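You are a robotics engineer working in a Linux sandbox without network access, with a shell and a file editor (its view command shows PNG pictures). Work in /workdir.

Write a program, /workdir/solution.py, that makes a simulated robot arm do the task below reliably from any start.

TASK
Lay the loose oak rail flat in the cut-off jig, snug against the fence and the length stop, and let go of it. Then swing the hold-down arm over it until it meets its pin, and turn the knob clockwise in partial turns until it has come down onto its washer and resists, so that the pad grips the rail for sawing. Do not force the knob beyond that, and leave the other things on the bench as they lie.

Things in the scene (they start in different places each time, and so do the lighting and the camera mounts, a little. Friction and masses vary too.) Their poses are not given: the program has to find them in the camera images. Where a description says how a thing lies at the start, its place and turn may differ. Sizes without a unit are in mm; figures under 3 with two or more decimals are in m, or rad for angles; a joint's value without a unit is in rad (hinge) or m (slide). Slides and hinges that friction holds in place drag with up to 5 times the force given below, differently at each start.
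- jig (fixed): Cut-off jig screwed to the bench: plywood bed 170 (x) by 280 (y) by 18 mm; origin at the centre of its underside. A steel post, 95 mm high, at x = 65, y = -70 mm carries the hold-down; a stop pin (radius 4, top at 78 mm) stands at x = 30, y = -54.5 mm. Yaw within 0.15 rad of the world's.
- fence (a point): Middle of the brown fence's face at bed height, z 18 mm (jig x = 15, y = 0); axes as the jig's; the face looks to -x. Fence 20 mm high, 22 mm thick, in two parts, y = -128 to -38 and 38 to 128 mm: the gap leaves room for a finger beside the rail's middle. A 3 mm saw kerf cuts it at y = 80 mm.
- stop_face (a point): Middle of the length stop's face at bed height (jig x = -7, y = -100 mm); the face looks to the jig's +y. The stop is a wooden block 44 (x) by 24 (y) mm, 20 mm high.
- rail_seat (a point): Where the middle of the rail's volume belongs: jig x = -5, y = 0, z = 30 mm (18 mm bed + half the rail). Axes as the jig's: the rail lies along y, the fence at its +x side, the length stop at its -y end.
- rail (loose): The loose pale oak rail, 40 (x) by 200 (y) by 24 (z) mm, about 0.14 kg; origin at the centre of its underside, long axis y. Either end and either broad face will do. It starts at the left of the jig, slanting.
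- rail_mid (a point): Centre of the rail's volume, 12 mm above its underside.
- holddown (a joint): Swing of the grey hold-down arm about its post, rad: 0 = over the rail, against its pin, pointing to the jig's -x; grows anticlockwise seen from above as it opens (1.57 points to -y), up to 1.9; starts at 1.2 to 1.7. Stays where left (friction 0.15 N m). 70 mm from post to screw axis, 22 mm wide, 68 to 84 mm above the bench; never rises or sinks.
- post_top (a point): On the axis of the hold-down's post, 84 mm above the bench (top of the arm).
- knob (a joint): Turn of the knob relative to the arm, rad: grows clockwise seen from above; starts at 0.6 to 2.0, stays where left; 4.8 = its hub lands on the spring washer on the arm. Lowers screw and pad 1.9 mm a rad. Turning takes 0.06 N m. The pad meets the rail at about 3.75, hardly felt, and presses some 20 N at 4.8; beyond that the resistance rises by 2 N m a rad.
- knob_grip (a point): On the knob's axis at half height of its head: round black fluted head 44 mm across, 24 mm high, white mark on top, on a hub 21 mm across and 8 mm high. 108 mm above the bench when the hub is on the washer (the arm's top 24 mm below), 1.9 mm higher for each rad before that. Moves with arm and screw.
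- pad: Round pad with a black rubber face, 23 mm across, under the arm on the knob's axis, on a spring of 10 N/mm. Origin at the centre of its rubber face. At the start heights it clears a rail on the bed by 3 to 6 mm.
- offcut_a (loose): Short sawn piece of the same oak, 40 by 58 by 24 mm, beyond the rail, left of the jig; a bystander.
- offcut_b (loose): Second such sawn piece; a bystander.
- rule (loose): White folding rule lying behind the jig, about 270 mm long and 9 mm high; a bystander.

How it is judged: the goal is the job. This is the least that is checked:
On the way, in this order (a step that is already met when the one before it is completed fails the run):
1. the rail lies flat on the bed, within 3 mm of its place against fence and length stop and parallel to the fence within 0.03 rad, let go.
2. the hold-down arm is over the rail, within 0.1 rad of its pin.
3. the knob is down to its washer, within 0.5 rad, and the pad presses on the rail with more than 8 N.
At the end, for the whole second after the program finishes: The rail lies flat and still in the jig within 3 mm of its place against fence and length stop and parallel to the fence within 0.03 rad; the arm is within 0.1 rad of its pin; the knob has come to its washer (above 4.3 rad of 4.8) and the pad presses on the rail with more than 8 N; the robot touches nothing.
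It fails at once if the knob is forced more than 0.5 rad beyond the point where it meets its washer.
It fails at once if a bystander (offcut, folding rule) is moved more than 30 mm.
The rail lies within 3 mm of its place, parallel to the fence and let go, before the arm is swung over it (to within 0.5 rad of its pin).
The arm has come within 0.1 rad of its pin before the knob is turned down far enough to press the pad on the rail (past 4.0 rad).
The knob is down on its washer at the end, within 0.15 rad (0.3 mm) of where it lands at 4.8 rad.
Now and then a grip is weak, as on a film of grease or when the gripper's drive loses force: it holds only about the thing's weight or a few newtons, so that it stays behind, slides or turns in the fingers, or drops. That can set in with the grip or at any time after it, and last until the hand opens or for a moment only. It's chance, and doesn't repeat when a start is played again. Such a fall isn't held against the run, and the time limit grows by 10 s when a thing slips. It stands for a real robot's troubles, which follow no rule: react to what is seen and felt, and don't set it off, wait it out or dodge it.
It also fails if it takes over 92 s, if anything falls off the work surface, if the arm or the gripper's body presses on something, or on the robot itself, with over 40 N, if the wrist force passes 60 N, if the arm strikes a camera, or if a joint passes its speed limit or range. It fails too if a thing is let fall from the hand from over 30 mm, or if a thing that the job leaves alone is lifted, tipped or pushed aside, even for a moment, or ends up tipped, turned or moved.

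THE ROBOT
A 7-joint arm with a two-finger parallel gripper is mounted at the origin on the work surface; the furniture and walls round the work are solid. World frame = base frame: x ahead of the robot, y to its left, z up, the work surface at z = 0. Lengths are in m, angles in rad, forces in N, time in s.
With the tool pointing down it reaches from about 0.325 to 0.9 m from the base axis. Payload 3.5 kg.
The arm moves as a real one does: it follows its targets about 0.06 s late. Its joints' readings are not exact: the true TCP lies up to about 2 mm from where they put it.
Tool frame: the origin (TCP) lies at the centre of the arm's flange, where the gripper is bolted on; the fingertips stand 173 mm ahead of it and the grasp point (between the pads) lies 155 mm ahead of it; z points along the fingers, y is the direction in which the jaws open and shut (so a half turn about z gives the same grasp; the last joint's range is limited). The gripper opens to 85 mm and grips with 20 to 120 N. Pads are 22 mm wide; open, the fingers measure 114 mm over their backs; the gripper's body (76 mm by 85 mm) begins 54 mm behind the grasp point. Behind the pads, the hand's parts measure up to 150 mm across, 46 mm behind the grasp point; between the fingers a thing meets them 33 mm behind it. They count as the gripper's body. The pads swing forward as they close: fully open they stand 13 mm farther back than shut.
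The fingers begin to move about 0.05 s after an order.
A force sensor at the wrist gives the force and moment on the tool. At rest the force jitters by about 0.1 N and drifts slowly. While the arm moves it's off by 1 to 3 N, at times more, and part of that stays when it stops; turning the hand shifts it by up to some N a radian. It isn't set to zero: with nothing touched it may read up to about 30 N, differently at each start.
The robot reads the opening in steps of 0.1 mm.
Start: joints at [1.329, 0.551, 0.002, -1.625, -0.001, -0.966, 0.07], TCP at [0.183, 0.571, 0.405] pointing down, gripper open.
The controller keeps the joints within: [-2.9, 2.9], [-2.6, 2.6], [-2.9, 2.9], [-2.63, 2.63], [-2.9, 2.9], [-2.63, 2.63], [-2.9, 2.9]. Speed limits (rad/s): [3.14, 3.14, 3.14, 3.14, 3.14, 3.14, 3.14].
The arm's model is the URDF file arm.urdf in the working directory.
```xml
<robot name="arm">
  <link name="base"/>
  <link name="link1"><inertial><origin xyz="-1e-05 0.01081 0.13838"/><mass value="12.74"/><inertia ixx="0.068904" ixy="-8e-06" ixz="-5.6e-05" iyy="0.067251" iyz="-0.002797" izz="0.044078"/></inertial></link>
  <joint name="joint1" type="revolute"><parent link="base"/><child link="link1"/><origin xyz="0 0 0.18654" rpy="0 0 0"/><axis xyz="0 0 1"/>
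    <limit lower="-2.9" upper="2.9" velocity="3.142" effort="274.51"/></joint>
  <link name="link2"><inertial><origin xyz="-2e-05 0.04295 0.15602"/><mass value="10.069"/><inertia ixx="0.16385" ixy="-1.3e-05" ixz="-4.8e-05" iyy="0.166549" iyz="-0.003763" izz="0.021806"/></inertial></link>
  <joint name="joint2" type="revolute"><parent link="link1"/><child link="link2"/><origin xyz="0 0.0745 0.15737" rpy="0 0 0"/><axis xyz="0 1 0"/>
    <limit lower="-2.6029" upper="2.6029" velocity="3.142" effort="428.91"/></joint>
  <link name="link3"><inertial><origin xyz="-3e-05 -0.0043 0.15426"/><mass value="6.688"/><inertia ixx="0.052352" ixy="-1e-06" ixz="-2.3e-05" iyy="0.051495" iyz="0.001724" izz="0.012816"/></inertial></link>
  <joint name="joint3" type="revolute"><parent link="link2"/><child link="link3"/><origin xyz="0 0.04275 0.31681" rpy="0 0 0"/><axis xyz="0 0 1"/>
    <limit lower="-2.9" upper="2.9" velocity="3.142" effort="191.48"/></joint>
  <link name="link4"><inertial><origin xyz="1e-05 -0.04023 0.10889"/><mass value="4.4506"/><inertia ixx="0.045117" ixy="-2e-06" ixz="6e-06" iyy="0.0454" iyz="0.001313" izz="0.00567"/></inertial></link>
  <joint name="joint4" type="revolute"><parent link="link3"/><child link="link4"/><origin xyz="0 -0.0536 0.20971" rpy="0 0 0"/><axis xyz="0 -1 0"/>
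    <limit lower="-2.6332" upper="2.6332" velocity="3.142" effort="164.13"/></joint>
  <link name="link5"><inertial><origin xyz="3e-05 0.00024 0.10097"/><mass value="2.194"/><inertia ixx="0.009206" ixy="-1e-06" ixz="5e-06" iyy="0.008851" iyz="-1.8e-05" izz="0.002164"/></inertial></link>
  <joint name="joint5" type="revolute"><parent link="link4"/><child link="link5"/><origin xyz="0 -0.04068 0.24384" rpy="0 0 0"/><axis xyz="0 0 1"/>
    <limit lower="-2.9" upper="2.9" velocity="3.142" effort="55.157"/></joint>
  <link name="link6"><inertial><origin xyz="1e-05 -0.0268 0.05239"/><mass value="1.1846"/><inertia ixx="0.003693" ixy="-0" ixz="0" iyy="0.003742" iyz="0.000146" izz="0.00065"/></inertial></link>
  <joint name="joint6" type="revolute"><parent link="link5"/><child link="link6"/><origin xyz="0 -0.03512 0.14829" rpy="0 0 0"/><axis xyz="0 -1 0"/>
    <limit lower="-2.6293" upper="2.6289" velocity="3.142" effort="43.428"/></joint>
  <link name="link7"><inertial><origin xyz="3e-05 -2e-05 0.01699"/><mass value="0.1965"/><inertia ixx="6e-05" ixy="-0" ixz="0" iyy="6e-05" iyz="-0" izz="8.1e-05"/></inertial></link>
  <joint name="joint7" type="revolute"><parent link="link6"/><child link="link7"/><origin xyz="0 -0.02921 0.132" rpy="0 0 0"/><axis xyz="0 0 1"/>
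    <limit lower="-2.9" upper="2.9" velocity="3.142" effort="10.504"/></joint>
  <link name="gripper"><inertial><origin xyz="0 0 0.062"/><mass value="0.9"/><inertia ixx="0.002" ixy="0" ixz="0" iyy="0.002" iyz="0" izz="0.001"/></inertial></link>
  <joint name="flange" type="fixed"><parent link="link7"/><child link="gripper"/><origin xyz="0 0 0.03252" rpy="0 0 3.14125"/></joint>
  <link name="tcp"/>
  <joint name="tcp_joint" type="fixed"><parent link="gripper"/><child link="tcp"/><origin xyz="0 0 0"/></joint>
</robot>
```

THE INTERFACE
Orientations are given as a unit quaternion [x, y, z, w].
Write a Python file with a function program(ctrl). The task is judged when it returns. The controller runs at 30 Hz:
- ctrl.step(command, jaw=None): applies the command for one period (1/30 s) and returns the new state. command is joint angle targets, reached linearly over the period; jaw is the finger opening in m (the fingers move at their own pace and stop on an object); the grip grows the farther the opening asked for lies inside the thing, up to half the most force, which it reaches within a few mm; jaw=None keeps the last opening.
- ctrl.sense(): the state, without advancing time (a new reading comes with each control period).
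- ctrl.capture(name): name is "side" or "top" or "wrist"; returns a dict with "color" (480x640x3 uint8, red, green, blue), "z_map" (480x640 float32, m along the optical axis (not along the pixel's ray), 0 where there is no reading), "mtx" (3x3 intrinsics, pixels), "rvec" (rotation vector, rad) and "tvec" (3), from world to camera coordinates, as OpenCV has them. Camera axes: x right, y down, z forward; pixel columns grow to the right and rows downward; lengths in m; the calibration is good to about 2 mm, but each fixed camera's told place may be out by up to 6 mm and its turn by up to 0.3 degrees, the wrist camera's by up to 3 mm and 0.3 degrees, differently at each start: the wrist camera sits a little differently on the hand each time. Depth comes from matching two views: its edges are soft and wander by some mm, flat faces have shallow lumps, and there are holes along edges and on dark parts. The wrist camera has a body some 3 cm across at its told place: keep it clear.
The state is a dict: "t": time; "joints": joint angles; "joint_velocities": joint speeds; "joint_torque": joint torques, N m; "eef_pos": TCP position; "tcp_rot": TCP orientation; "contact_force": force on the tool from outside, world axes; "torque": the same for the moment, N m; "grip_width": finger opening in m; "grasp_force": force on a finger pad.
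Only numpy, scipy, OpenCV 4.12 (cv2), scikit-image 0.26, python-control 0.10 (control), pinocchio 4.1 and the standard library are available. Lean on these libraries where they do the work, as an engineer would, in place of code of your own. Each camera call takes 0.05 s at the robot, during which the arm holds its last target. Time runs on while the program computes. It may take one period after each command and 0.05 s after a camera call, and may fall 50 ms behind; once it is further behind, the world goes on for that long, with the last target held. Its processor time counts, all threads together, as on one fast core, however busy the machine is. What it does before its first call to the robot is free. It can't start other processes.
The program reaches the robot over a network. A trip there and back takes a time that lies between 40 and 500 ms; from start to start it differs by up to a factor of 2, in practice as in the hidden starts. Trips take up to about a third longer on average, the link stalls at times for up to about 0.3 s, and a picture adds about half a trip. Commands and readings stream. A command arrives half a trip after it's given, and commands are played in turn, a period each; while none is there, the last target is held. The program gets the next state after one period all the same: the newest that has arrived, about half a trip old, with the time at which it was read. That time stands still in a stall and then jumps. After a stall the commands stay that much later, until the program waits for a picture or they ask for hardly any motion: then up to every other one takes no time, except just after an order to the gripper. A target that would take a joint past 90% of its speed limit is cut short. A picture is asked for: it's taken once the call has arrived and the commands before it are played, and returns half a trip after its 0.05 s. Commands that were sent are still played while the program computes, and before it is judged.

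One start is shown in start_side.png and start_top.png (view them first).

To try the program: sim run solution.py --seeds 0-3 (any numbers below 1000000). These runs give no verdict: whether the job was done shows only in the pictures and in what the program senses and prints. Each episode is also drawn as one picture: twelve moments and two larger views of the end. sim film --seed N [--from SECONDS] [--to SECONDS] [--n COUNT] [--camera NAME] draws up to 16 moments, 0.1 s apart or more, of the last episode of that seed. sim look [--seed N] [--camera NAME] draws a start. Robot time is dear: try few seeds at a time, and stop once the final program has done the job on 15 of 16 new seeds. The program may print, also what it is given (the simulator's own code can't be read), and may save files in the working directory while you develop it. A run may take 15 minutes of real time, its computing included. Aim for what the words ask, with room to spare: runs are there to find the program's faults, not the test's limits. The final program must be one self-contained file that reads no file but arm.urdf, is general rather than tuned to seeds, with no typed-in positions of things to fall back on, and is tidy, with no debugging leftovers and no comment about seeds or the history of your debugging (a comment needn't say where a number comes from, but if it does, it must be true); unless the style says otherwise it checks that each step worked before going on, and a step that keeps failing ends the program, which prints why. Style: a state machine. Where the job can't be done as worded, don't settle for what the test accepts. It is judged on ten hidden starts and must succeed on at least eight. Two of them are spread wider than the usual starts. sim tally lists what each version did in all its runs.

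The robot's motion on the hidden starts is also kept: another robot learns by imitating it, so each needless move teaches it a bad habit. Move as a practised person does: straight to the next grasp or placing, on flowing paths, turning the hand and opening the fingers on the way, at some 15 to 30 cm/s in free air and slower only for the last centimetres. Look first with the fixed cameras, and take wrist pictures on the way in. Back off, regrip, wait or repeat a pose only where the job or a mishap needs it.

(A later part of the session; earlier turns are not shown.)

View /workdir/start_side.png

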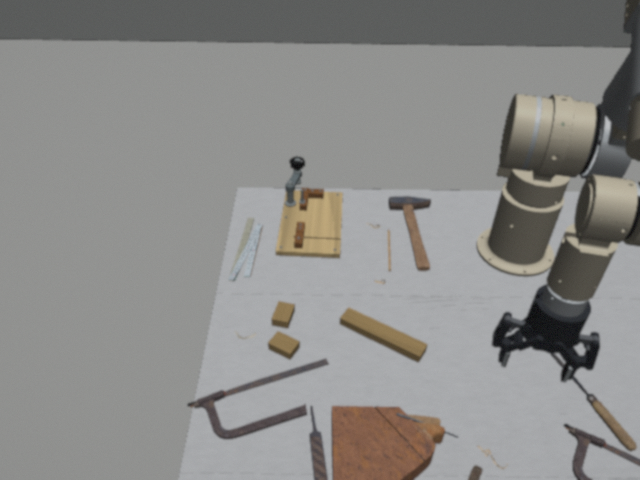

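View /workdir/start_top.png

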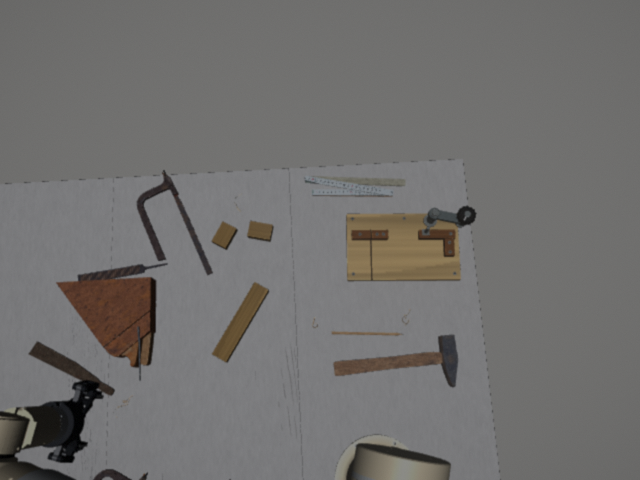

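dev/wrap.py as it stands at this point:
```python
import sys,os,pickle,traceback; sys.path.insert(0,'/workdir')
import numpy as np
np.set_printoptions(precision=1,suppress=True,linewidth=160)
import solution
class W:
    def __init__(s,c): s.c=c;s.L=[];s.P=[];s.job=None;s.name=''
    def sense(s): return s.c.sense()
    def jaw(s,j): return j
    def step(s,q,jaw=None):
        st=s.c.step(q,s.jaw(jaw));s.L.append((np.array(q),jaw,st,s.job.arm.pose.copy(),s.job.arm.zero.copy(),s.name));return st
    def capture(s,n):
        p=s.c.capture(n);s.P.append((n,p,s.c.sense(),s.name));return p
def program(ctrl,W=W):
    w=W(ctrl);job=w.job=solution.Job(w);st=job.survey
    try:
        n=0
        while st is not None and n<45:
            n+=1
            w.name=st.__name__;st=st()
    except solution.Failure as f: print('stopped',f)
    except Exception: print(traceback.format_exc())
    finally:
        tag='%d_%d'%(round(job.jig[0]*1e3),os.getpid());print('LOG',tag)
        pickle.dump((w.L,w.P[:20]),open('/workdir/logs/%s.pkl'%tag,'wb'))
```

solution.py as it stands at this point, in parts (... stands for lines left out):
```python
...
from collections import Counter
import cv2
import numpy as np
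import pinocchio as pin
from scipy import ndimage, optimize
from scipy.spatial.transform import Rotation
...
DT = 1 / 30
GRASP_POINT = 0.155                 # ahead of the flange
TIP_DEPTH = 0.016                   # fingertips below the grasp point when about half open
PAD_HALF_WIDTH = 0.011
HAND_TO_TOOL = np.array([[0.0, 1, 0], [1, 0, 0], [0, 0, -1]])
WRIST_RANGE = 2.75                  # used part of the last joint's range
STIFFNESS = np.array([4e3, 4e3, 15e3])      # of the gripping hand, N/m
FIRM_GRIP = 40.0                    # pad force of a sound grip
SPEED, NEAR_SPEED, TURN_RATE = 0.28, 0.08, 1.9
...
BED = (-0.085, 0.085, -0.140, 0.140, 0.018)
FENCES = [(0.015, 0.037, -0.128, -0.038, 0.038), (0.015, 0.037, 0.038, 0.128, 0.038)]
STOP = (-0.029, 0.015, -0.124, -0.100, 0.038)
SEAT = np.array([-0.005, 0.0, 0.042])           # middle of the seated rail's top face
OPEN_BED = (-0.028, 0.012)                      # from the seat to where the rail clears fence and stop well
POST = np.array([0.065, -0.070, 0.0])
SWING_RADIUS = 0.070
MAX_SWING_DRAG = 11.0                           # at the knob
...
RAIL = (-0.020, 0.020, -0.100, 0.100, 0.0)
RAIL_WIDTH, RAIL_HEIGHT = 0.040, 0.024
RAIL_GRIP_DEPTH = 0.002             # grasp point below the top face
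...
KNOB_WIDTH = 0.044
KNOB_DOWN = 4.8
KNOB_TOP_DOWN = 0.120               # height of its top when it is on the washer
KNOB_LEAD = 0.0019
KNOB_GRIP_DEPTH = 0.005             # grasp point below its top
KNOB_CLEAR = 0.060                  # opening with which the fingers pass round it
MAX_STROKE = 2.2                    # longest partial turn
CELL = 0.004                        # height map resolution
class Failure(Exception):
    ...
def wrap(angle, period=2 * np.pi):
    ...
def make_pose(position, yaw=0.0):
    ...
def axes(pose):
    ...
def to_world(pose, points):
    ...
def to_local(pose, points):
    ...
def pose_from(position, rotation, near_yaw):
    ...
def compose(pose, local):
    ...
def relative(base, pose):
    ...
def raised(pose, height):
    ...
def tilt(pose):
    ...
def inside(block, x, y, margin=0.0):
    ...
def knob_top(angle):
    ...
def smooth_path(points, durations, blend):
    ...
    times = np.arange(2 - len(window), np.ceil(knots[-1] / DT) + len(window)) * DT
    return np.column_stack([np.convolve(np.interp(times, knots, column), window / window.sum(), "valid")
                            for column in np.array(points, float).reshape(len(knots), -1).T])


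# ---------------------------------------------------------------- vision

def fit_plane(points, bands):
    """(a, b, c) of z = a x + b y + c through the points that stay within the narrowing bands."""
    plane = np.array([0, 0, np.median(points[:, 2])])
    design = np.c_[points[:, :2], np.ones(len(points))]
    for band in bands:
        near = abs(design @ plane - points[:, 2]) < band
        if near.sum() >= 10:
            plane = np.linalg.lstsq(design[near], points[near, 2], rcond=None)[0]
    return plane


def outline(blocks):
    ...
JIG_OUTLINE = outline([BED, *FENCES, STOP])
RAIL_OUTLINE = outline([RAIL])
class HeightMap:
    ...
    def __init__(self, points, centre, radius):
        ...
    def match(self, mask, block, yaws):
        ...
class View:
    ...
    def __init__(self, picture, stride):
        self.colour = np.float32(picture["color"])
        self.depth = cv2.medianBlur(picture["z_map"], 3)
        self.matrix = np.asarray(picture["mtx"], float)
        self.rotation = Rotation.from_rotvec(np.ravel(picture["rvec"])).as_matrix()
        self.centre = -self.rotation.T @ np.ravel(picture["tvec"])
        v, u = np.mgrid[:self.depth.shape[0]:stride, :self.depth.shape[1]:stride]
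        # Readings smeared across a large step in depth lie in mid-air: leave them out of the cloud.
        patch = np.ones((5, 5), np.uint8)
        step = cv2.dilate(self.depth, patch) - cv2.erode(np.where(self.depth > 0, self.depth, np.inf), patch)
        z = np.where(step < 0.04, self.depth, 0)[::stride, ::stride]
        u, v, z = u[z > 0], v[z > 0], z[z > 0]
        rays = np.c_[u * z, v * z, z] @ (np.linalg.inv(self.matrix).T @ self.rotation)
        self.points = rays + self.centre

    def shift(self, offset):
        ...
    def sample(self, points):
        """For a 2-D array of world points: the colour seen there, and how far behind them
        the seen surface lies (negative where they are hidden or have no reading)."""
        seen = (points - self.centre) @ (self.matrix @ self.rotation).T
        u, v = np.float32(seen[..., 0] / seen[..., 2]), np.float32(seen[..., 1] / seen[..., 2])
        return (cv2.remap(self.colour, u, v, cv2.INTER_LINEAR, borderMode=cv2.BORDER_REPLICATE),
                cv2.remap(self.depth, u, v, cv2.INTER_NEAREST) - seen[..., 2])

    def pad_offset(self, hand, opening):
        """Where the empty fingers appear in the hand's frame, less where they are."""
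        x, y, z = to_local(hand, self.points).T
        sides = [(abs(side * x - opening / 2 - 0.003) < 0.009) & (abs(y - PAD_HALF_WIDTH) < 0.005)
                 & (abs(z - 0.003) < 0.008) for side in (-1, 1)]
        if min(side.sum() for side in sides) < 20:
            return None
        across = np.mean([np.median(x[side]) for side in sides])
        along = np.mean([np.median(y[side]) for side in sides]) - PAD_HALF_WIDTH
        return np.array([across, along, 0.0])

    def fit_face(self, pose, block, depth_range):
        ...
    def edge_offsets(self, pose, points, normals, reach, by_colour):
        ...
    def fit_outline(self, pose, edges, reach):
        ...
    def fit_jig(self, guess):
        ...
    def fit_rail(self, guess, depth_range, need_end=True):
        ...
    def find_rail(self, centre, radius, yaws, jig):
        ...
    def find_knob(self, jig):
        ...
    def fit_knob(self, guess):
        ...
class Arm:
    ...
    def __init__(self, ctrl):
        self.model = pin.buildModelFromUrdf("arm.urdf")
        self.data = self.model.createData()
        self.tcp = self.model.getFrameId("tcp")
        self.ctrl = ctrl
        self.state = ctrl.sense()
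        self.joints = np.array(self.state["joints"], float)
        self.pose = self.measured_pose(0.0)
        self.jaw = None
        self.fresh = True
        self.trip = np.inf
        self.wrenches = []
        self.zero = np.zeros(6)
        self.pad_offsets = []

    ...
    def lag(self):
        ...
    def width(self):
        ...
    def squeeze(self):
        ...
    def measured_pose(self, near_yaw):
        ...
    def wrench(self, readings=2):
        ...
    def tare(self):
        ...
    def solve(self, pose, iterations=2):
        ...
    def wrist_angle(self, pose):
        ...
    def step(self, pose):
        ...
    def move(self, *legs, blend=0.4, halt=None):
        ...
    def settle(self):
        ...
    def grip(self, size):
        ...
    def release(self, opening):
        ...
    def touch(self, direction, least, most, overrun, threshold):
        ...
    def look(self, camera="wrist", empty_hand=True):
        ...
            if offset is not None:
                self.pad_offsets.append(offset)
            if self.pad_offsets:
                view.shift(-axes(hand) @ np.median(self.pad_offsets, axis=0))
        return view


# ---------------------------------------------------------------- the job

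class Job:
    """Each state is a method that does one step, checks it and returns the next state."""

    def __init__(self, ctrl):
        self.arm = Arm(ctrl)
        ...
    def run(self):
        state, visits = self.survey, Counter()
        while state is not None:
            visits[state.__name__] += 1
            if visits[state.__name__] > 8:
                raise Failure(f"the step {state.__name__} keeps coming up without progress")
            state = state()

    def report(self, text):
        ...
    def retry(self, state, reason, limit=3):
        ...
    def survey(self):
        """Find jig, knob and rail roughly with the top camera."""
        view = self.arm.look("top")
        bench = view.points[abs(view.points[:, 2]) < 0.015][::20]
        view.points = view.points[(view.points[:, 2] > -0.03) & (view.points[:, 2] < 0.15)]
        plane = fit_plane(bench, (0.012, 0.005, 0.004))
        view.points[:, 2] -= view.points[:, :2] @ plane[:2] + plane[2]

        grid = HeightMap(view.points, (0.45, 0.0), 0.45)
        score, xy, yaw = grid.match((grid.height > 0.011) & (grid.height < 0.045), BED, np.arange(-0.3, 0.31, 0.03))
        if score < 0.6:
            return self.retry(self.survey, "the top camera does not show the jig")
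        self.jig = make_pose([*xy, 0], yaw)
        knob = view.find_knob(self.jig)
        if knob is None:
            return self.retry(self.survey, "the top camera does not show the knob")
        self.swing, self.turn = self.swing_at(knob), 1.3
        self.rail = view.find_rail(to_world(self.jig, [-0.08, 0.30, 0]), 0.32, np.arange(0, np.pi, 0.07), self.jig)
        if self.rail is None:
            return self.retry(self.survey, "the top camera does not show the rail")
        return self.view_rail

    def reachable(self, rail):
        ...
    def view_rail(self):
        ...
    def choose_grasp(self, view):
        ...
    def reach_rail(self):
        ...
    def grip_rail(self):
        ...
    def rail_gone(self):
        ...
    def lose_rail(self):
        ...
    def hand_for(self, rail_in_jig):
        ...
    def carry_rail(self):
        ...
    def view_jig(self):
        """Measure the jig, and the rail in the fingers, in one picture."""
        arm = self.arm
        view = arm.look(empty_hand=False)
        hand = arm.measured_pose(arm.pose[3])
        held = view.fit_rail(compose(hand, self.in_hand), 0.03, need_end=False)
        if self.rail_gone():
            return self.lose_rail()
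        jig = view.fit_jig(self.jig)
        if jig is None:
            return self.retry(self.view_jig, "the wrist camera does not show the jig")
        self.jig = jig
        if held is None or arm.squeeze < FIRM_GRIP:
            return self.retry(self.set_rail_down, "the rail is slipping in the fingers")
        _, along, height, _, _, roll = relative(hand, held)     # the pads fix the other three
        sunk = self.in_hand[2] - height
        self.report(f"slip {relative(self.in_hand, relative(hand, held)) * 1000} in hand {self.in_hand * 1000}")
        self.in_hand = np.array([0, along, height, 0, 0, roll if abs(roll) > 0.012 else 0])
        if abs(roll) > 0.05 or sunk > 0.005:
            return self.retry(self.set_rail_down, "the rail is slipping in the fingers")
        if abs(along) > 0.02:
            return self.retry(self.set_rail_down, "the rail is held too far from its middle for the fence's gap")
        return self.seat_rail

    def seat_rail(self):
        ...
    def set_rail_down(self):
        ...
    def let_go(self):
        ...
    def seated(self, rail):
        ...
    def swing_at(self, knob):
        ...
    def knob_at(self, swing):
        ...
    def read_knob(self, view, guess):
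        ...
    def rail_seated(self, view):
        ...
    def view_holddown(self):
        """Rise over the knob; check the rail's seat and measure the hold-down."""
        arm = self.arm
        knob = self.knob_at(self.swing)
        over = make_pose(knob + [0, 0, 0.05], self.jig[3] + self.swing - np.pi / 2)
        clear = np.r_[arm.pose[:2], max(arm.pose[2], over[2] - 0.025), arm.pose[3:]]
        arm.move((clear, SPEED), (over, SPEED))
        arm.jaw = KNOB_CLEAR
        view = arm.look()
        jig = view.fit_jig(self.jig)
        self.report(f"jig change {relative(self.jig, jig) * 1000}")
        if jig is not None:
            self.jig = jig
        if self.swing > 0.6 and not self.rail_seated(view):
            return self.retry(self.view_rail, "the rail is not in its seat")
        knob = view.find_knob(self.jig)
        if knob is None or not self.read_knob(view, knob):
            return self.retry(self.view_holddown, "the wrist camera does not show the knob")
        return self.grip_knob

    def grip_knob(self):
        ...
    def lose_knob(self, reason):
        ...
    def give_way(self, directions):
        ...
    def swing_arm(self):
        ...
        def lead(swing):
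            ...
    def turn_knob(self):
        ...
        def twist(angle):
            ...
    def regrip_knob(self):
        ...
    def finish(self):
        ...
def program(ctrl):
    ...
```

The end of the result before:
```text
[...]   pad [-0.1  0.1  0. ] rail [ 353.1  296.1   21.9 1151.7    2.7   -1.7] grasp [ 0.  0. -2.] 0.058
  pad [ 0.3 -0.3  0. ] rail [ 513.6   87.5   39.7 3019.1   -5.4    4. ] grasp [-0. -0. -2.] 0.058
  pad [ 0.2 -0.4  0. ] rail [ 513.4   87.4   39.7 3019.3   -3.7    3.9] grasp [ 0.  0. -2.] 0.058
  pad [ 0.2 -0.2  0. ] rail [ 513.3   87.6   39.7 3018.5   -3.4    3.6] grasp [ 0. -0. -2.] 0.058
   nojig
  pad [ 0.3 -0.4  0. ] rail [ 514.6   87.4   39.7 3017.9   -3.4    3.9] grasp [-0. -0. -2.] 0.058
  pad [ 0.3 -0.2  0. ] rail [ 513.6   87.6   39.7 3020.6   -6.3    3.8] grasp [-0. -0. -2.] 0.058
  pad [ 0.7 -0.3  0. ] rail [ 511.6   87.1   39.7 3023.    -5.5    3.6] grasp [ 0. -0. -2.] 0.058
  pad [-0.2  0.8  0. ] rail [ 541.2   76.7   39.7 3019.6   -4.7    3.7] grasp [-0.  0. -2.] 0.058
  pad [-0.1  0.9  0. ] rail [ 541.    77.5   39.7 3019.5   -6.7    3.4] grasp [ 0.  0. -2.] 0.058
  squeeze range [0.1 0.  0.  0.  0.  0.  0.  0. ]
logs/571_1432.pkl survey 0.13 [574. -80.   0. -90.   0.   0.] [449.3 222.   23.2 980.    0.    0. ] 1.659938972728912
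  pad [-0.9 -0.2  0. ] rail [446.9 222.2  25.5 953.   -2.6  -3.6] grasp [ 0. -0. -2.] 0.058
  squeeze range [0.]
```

```bash
cd /workdir; cat > dev/off3.py <<'E'
import sys;sys.path.insert(0,'.')
from solution import *;import pickle,glob,time
np.set_printoptions(precision=2,suppress=True,linewidth=160)
class C:
    def __init__(s,p,st):s.p=p;s.s=st
    def sense(s):return s.s
    def capture(s,n):return s.p
for f in sorted(glob.glob('logs/*')):
    L,P=pickle.load(open(f,'rb'));c=C(P[0][1],P[0][2]);a=Arm(c);print(f)
    for n,p,s,name in P[1:9]:
        a.state=s;h=a.measured_pose(0);v=View(p,2);w=s['grip_width']
        if name in('view_rail','view_holddown','finish'):
            o=v.pad_offset(h,w);ys=np.linspace(-.006,.008,15)+o[1];xs=np.arange(-.006,.006,.0001);e=[]
            for sg in(-1,1):
                pts=np.zeros((15,len(xs),3));pts[...,0]=sg*(w/2+xs);pts[...,1]=ys[:,None];pts[...,2]=-.0135
                g=v.sample(to_world(h,pts))[0].mean((0,2));e.append(sg*(w/2+xs[ndimage.gaussian_filter1d(g,2,order=1).argmin()]))
            print('  ',name,o[:2]*1e3,'colour',np.mean(e)*1e3,np.diff(e)*1e3-w*1e3, 'mount',to_local(h,v.centre)*1e3)
        if name=='carry_rail':
            r=v.fit_rail(compose(h,make_pose([0,0,.002])),.03,False);print('   rail in hand',relative(h,r)*1e3)
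E
python dev/off3.py
```

View /workdir/pics/b.png

```text
logs/498_1534.pkl
   view_rail [ 1.24 -2.42] colour 1.500000000000003 [0.] mount [ -0.25  69.29 124.64]
   rail in hand [  1.62   0.     1.38 -17.27  -0.11   1.02]
   view_rail [ 1.76 -2.59] colour 0.10000000000000113 [-3.2] mount [ -0.04  69.19 125.71]
   rail in hand [ 2.32 -0.    2.88 -6.81 -2.86  3.  ]
   view_rail [ 1.66 -2.5 ] colour 0.2000000000000005 [-3.] mount [ -0.12  69.26 125.62]
   rail in hand [ 2.35 -0.    2.86 -8.95 -3.01  1.9 ]
   view_rail [ 1.79 -2.6 ] colour 0.25000000000000194 [-2.9] mount [ -0.06  69.22 125.72]
   rail in hand [ 2.51  0.    3.27 -9.55 -6.69  3.33]
logs/511_1435.pkl
   view_rail [ 1.13 -0.41] colour 1.5000000000000049 [1.6] mount [ -0.3   69.25 125.01]
   rail in hand [ 1.5   0.    1.21 -8.53 -1.71  2.75]
   view_rail [ 0.72 -0.65] colour 1.700000000000007 [1.8] mount [ -0.32  69.05 125.58]
   rail in hand [ 2.33 -0.    2.72 -9.17 -5.17  3.3 ]
   view_rail [ 0.72 -0.36] colour 1.3500000000000023 [1.5] mount [ -0.44  69.28 124.82]
   rail in hand [ 2.48 -0.    2.84 -6.4  -6.68  2.19]
   view_rail [ 1.38 -0.92] colour 1.8000000000000065 [2.] mount [ -0.3   68.74 125.88]
   rail in hand [ 2.54 -0.    2.88 -6.97 -7.63  3.04]
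logs/513_1260.pkl
   view_rail [ 0.15 -0.04] colour 0.5500000000000018 [1.1] mount [ -0.41  69.41 124.98]
   rail in hand [ 0.83 -0.    1.21  2.92 -0.27  0.84]
   view_holddown [ 0.36 -0.6 ] colour 1.0500000000000023 [1.1] mount [ -0.13  68.87 124.87]
   view_holddown [0.82 1.27] colour 1.1000000000000036 [2.2] mount [ -0.27  70.28 127.48]
   view_holddown [0.75 1.25] colour 1.1000000000000036 [2.2] mount [ -0.28  70.27 127.4 ]
   view_holddown [0.53 1.41] colour 1.1000000000000036 [2.2] mount [ -0.27  70.27 127.4 ]
logs/515_1345.pkl
   view_rail [ 0.15 -0.04] colour 0.5500000000000018 [1.1] mount [ -0.41  69.41 124.98]
   rail in hand [ 0.76 -0.    1.25  1.02 -0.78  0.63]
   view_holddown [ 0.37 -0.54] colour 0.9000000000000015 [1.2] mount [ -0.23  68.94 124.86]
   finish [-0.16 -0.26] colour 0.20000000000000226 [2.] mount [ -0.6   69.43 126.27]
logs/525_1259.pkl
   view_rail [ 0.59 -2.34] colour 0.6000000000000015 [0.2] mount [ -0.62  69.33 124.35]
   rail in hand [ 1.3  -0.    1.5  -2.42  5.65  0.88]
   view_holddown [ 1.18 -2.72] colour 1.1500000000000035 [0.5] mount [ -0.26  68.95 124.9 ]
   view_holddown [ 0.63 -0.89] colour 0.950000000000003 [1.5] mount [ -0.48  70.24 127.36]
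   view_holddown [ 0.91 -0.63] colour 1.0500000000000023 [2.1] mount [ -0.31  70.28 129.22]
   view_holddown [ 0.46 -1.04] colour 1.0000000000000027 [1.4] mount [ -0.44  70.22 127.1 ]
logs/528_1344.pkl
   view_rail [ 0.59 -2.34] colour 0.6000000000000015 [0.2] mount [ -0.62  69.33 124.35]
   rail in hand [ 1.33 -0.    1.59 -2.5   2.5   0.5 ]
   view_holddown [ 1.42 -3.17] colour 1.3500000000000023 [0.5] mount [ -0.09  68.57 125.05]
   finish [ 0.51 -2.58] colour 0.6000000000000033 [1.2] mount [ -0.58  69.36 126.24]
logs/544_1433.pkl
   view_rail [-0.1   0.08] colour 0.5000000000000004 [-0.4] mount [ -0.36  69.33 124.94]
   rail in hand [ 1.2  -0.01  0.87 -6.14  1.53 -0.31]
   view_rail [ 0.26 -0.27] colour -0.650000000000003 [-3.5] mount [ -0.03  68.89 125.45]
   rail in hand [ 1.75 -0.01  3.43 -3.26 -5.12  1.42]
   view_rail [ 0.2  -0.36] colour -0.45000000000000073 [-3.5] mount [  0.05  69.07 125.55]
   rail in hand [ 1.76 -0.01  3.11 -3.09 -3.53  1.06]
   view_rail [ 0.2  -0.21] colour -0.7000000000000027 [-3.8] mount [  0.03  69.01 125.4 ]
   rail in hand [ 1.81 -0.    3.28 -2.79 -3.24  0.89]
logs/571_1432.pkl
   view_rail [-0.89 -0.19] colour -0.800000000000002 [0.8] mount [ -0.71  69.32 124.67]
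   rail in hand [-0.02 -0.    0.81 -2.85  3.45  0.78]
   view_holddown [-0.58 -0.92] colour -0.4500000000000025 [0.9] mount [ -0.53  68.67 124.73]
   finish [-0.6  -0.49] colour -0.650000000000003 [1.7] mount [ -0.56  69.35 126.21]
```

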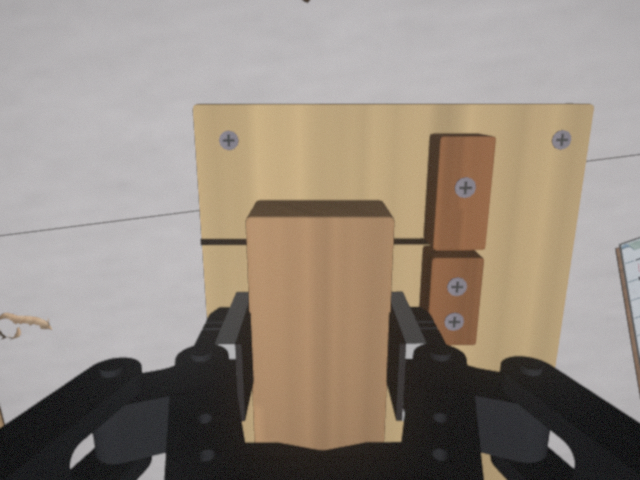

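```bash
cd /workdir; cat > dev/ed4.py <<'E'
s=open('solution.py').read()
def sub(a,b,new):
    global s
    i=s.index(a);j=s.index(b,i);s=s[:i]+new+s[j:]
def rep(a,b):
    global s
    assert a in s,a
    s=s.replace(a,b)
sub('    def look(','# ---------------------------------------------------------------- the job','''    def capture(self, camera):
        before = self.state["t"]
        picture = self.ctrl.capture(camera)
        self.state = self.ctrl.sense()
        self.trip = min(self.trip, max(self.state["t"] - before - 0.05, 0.04))
        return picture

    def measure_mount(self):
        """Note where the wrist camera is said to sit on the hand.  The arm must be at rest."""
        rotation, centre = camera_frame(self.capture("wrist"))
        hand = self.measured_pose(self.pose[3])
        self.mount = rotation @ axes(hand), to_local(hand, centre)

    def look(self, empty_hand=True):
        """A wrist picture, aligned with the hand by the fingers seen so far, with the hand's pose in it."""
        view = View(self.capture("wrist"), 2)
        turn = view.rotation.T @ self.mount[0]
        view.hand = pose_from(view.centre - turn @ self.mount[1], turn, self.pose[3])
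        offset = view.pad_offset(self.width) if empty_hand else None
        if offset is not None:
            self.pad_offsets.append(offset)
        if self.pad_offsets:
            view.shift(-turn @ np.median(self.pad_offsets, axis=0))
        return view


''')
rep("        self.pad_offsets = []\n","        self.mount = None\n        self.pad_offsets = []\n")
rep('''        self.rotation = Rotation.from_rotvec(np.ravel(picture["rvec"])).as_matrix()
        self.centre = -self.rotation.T @ np.ravel(picture["tvec"])
''','''        self.rotation, self.centre = camera_frame(picture)
        self.hand = None
''')
rep("def fit_plane(",'''def camera_frame(picture):
    """Rotation from world to camera axes, and the camera's place."""
    rotation = Rotation.from_rotvec(np.ravel(picture["rvec"])).as_matrix()
    return rotation, -rotation.T @ np.ravel(picture["tvec"])


def fit_plane(''')
rep("def pad_offset(self, hand, opening)","def pad_offset(self, opening)")
rep("to_local(hand, self.points).T","to_local(self.hand, self.points).T")
rep('view = self.arm.look("top")','view = View(self.arm.capture("top"), 1)')
rep("        state, visits =","        self.arm.measure_mount()\n        state, visits =")
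rep('''        hand = arm.measured_pose(arm.pose[3])
        held = view.fit_rail(compose(hand, self.in_hand)''','''        hand = view.hand
        held = view.fit_rail(compose(hand, self.in_hand)''')
rep('''        if jig is None:
            return self.retry(self.view_jig, "the wrist camera does not show the jig")
        self.jig = jig
''','''        if jig is not None:
            self.jig = jig
''')
rep('''        return self.seat_rail
''','''        if jig is None:
            return self.retry(self.view_jig, "the wrist camera does not show the jig")
        return self.seat_rail
''')
open('solution.py','w').write(s)
E
python dev/ed4.py; sed -i 's/st=job.survey$/st=job.survey;job.arm.measure_mount()/' dev/wrap.py
cat > dev/off3.py <<'E'
import sys;sys.path.insert(0,'.')
from solution import *;import pickle,glob,time,solution
np.set_printoptions(precision=2,suppress=True,linewidth=160)
class C:
    def __init__(s,p,st):s.p=p;s.s=st
    def sense(s):return s.s
    def capture(s,n):return s.p
d=pickle.load(open(glob.glob('data/g0*')[0],'rb'));a=Arm(C(d['wrist'],d['s']));a.measure_mount();M=a.mount;print(M)
for f in sorted(glob.glob('logs/*')):
    L,P=pickle.load(open(f,'rb'));c=C(P[0][1],P[0][2]);j=Job(c);a=j.arm;a.mount=M;print(f);j.survey()
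    for n,p,s,name in P[1:7]:
        c.p=p;c.s=s
        if name in('view_rail','view_holddown','finish'):
            v=a.look();print('  ',name,a.pad_offsets[-1]*1e3)
        if name=='carry_rail':
            v=a.look(False);h=v.hand
            r=v.fit_rail(compose(h,make_pose([0,0,.002])),.03,False);jj=v.fit_jig(j.jig);print('   rail in hand',relative(h,r)*1e3,v.fit_outline(jj,JIG_OUTLINE,.016)[1])
        if name=='view_holddown': print('     jig',relative(jj,v.fit_jig(jj))*1e3,v.fit_outline(jj,JIG_OUTLINE,.016)[1])
E
python dev/off3.py
```

```text
(array([[ 1.  , -0.  ,  0.  ],
       [-0.  , -0.96,  0.27],
       [ 0.  , -0.27, -0.96]]), array([-0.  ,  0.07,  0.12]))
logs/498_1534.pkl
   view_rail [ 1.15 -2.09  0.  ]
   rail in hand [ -0.07   0.     1.09 -16.83   0.41   1.02] (np.int64(82), np.int64(127))
   view_rail [ 1.22 -2.19  0.  ]
   rail in hand [-0.02  0.    1.22 -6.6   1.76  1.24] (np.int64(86), np.int64(129))
   view_rail [ 1.18 -2.18  0.  ]
   rail in hand [-0.11  0.    1.22 -6.41  0.63  0.17] (np.int64(84), np.int64(129))
logs/511_1435.pkl
   view_rail [ 1.06 -0.04  0.  ]
   rail in hand [-0.03 -0.    0.96 -9.33 -0.59  2.91] (np.int64(73), np.int64(123))
   view_rail [ 0.51 -0.07  0.  ]
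   rail in hand [  0.32  -0.     1.17 -11.01  -1.69   2.69] (np.int64(72), np.int64(5))
   view_rail [ 0.82 -0.01  0.  ]
   rail in hand [ 0.36 -0.    1.07 -4.47 -1.67  1.38] (np.int64(69), np.int64(5))
logs/513_1260.pkl
   view_rail [0.27 0.13 0.  ]
   rail in hand [ 0.25 -0.    1.07  3.11  0.56  1.19] (np.int64(87), np.int64(10))
   view_holddown [0.05 0.15 0.  ]
     jig [ 1.53 -0.57 -0.16  3.18 -0.    0.  ] (np.int64(79), np.int64(127))
   view_holddown [0.39 0.12 0.  ]
     jig [ 0.36 -0.57  0.1   5.37 -0.    0.  ] (np.int64(147), np.int64(161))
   view_holddown [0.62 0.16 0.  ]
     jig [ 0.34 -0.55  0.08  5.91 -0.    0.  ] (np.int64(150), np.int64(160))
   view_holddown [0.23 0.21 0.  ]
     jig [ 0.34 -0.57  0.09  6.47 -0.    0.  ] (np.int64(153), np.int64(153))
logs/515_1345.pkl
   view_rail [0.27 0.13 0.  ]
   rail in hand [ 0.24 -0.    1.13  2.85 -0.23  0.95] (np.int64(95), np.int64(10))
   view_holddown [0.15 0.1  0.  ]
     jig [ 1.37 -0.48 -0.14  3.31 -0.    0.  ] (np.int64(86), np.int64(123))
   finish [-0.05  0.19  0.  ]
logs/525_1259.pkl
   view_rail [ 0.83 -2.11  0.  ]
   rail in hand [ 0.14 -0.    1.23 -1.36  5.48  1.04] (np.int64(114), np.int64(10))
   view_holddown [ 1.06 -2.07  0.  ]
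     jig [ 1.32  0.18 -0.58  1.52 -0.    0.  ] (np.int64(54), np.int64(131))
   view_holddown [ 0.99 -2.05  0.  ]
     jig [-0.11 -0.89 -0.42  2.17 -0.    0.  ] (np.int64(137), np.int64(141))
   view_holddown [ 1.1  -2.05  0.  ]
     jig [-0.1  -0.83 -0.44  2.11 -0.    0.  ] (np.int64(141), np.int64(146))
   view_holddown [ 0.61 -2.07  0.  ]
     jig [-0.08 -0.85 -0.44  1.46 -0.    0.  ] (np.int64(160), np.int64(143))
logs/528_1344.pkl
   view_rail [ 0.83 -2.11  0.  ]
   rail in hand [ 0.13 -0.    1.26 -1.21  2.51  0.7 ] (np.int64(115), np.int64(10))
   view_holddown [ 1.14 -2.12  0.  ]
     jig [ 1.36  0.18 -0.59  1.41 -0.    0.  ] (np.int64(52), np.int64(135))
   finish [ 1.   -2.04  0.  ]
logs/544_1433.pkl
   view_rail [-0.09  0.3   0.  ]
   rail in hand [ 0.57 -0.01  1.3  -6.22  1.41  0.17] (np.int64(78), np.int64(129))
   view_rail [-0.04  0.43  0.  ]
   rail in hand [ 0.57 -0.    1.37 -3.3  -1.28 -0.38] (np.int64(79), np.int64(128))
   view_rail [-0.03  0.3   0.  ]
Traceback (most recent call last):
  File "/workdir/dev/off3.py", line 17, in <module>
    r=v.fit_rail(compose(h,make_pose([0,0,.002])),.03,False);jj=v.fit_jig(j.jig);print('   rail in hand',relative(h,r)*1e3,v.fit_outline(jj,JIG_OUTLINE,.016)[1])
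                                                                                                                           ~~~~~~~~~~~~~^^^^^^^^^^^^^^^^^^^^^
  File "/workdir/solution.py", line 270, in fit_outline
    facing = ((to_local(pose, self.centre) - points) * normals).sum(1)
               ~~~~~~~~^^^^^^^^^^^^^^^^^^^
  File "/workdir/solution.py", line 80, in to_local
    return (np.asarray(points) - pose[:3]) @ axes(pose)
                                 ~~~~^^^^
TypeError: 'NoneType' object is not subscriptable
```

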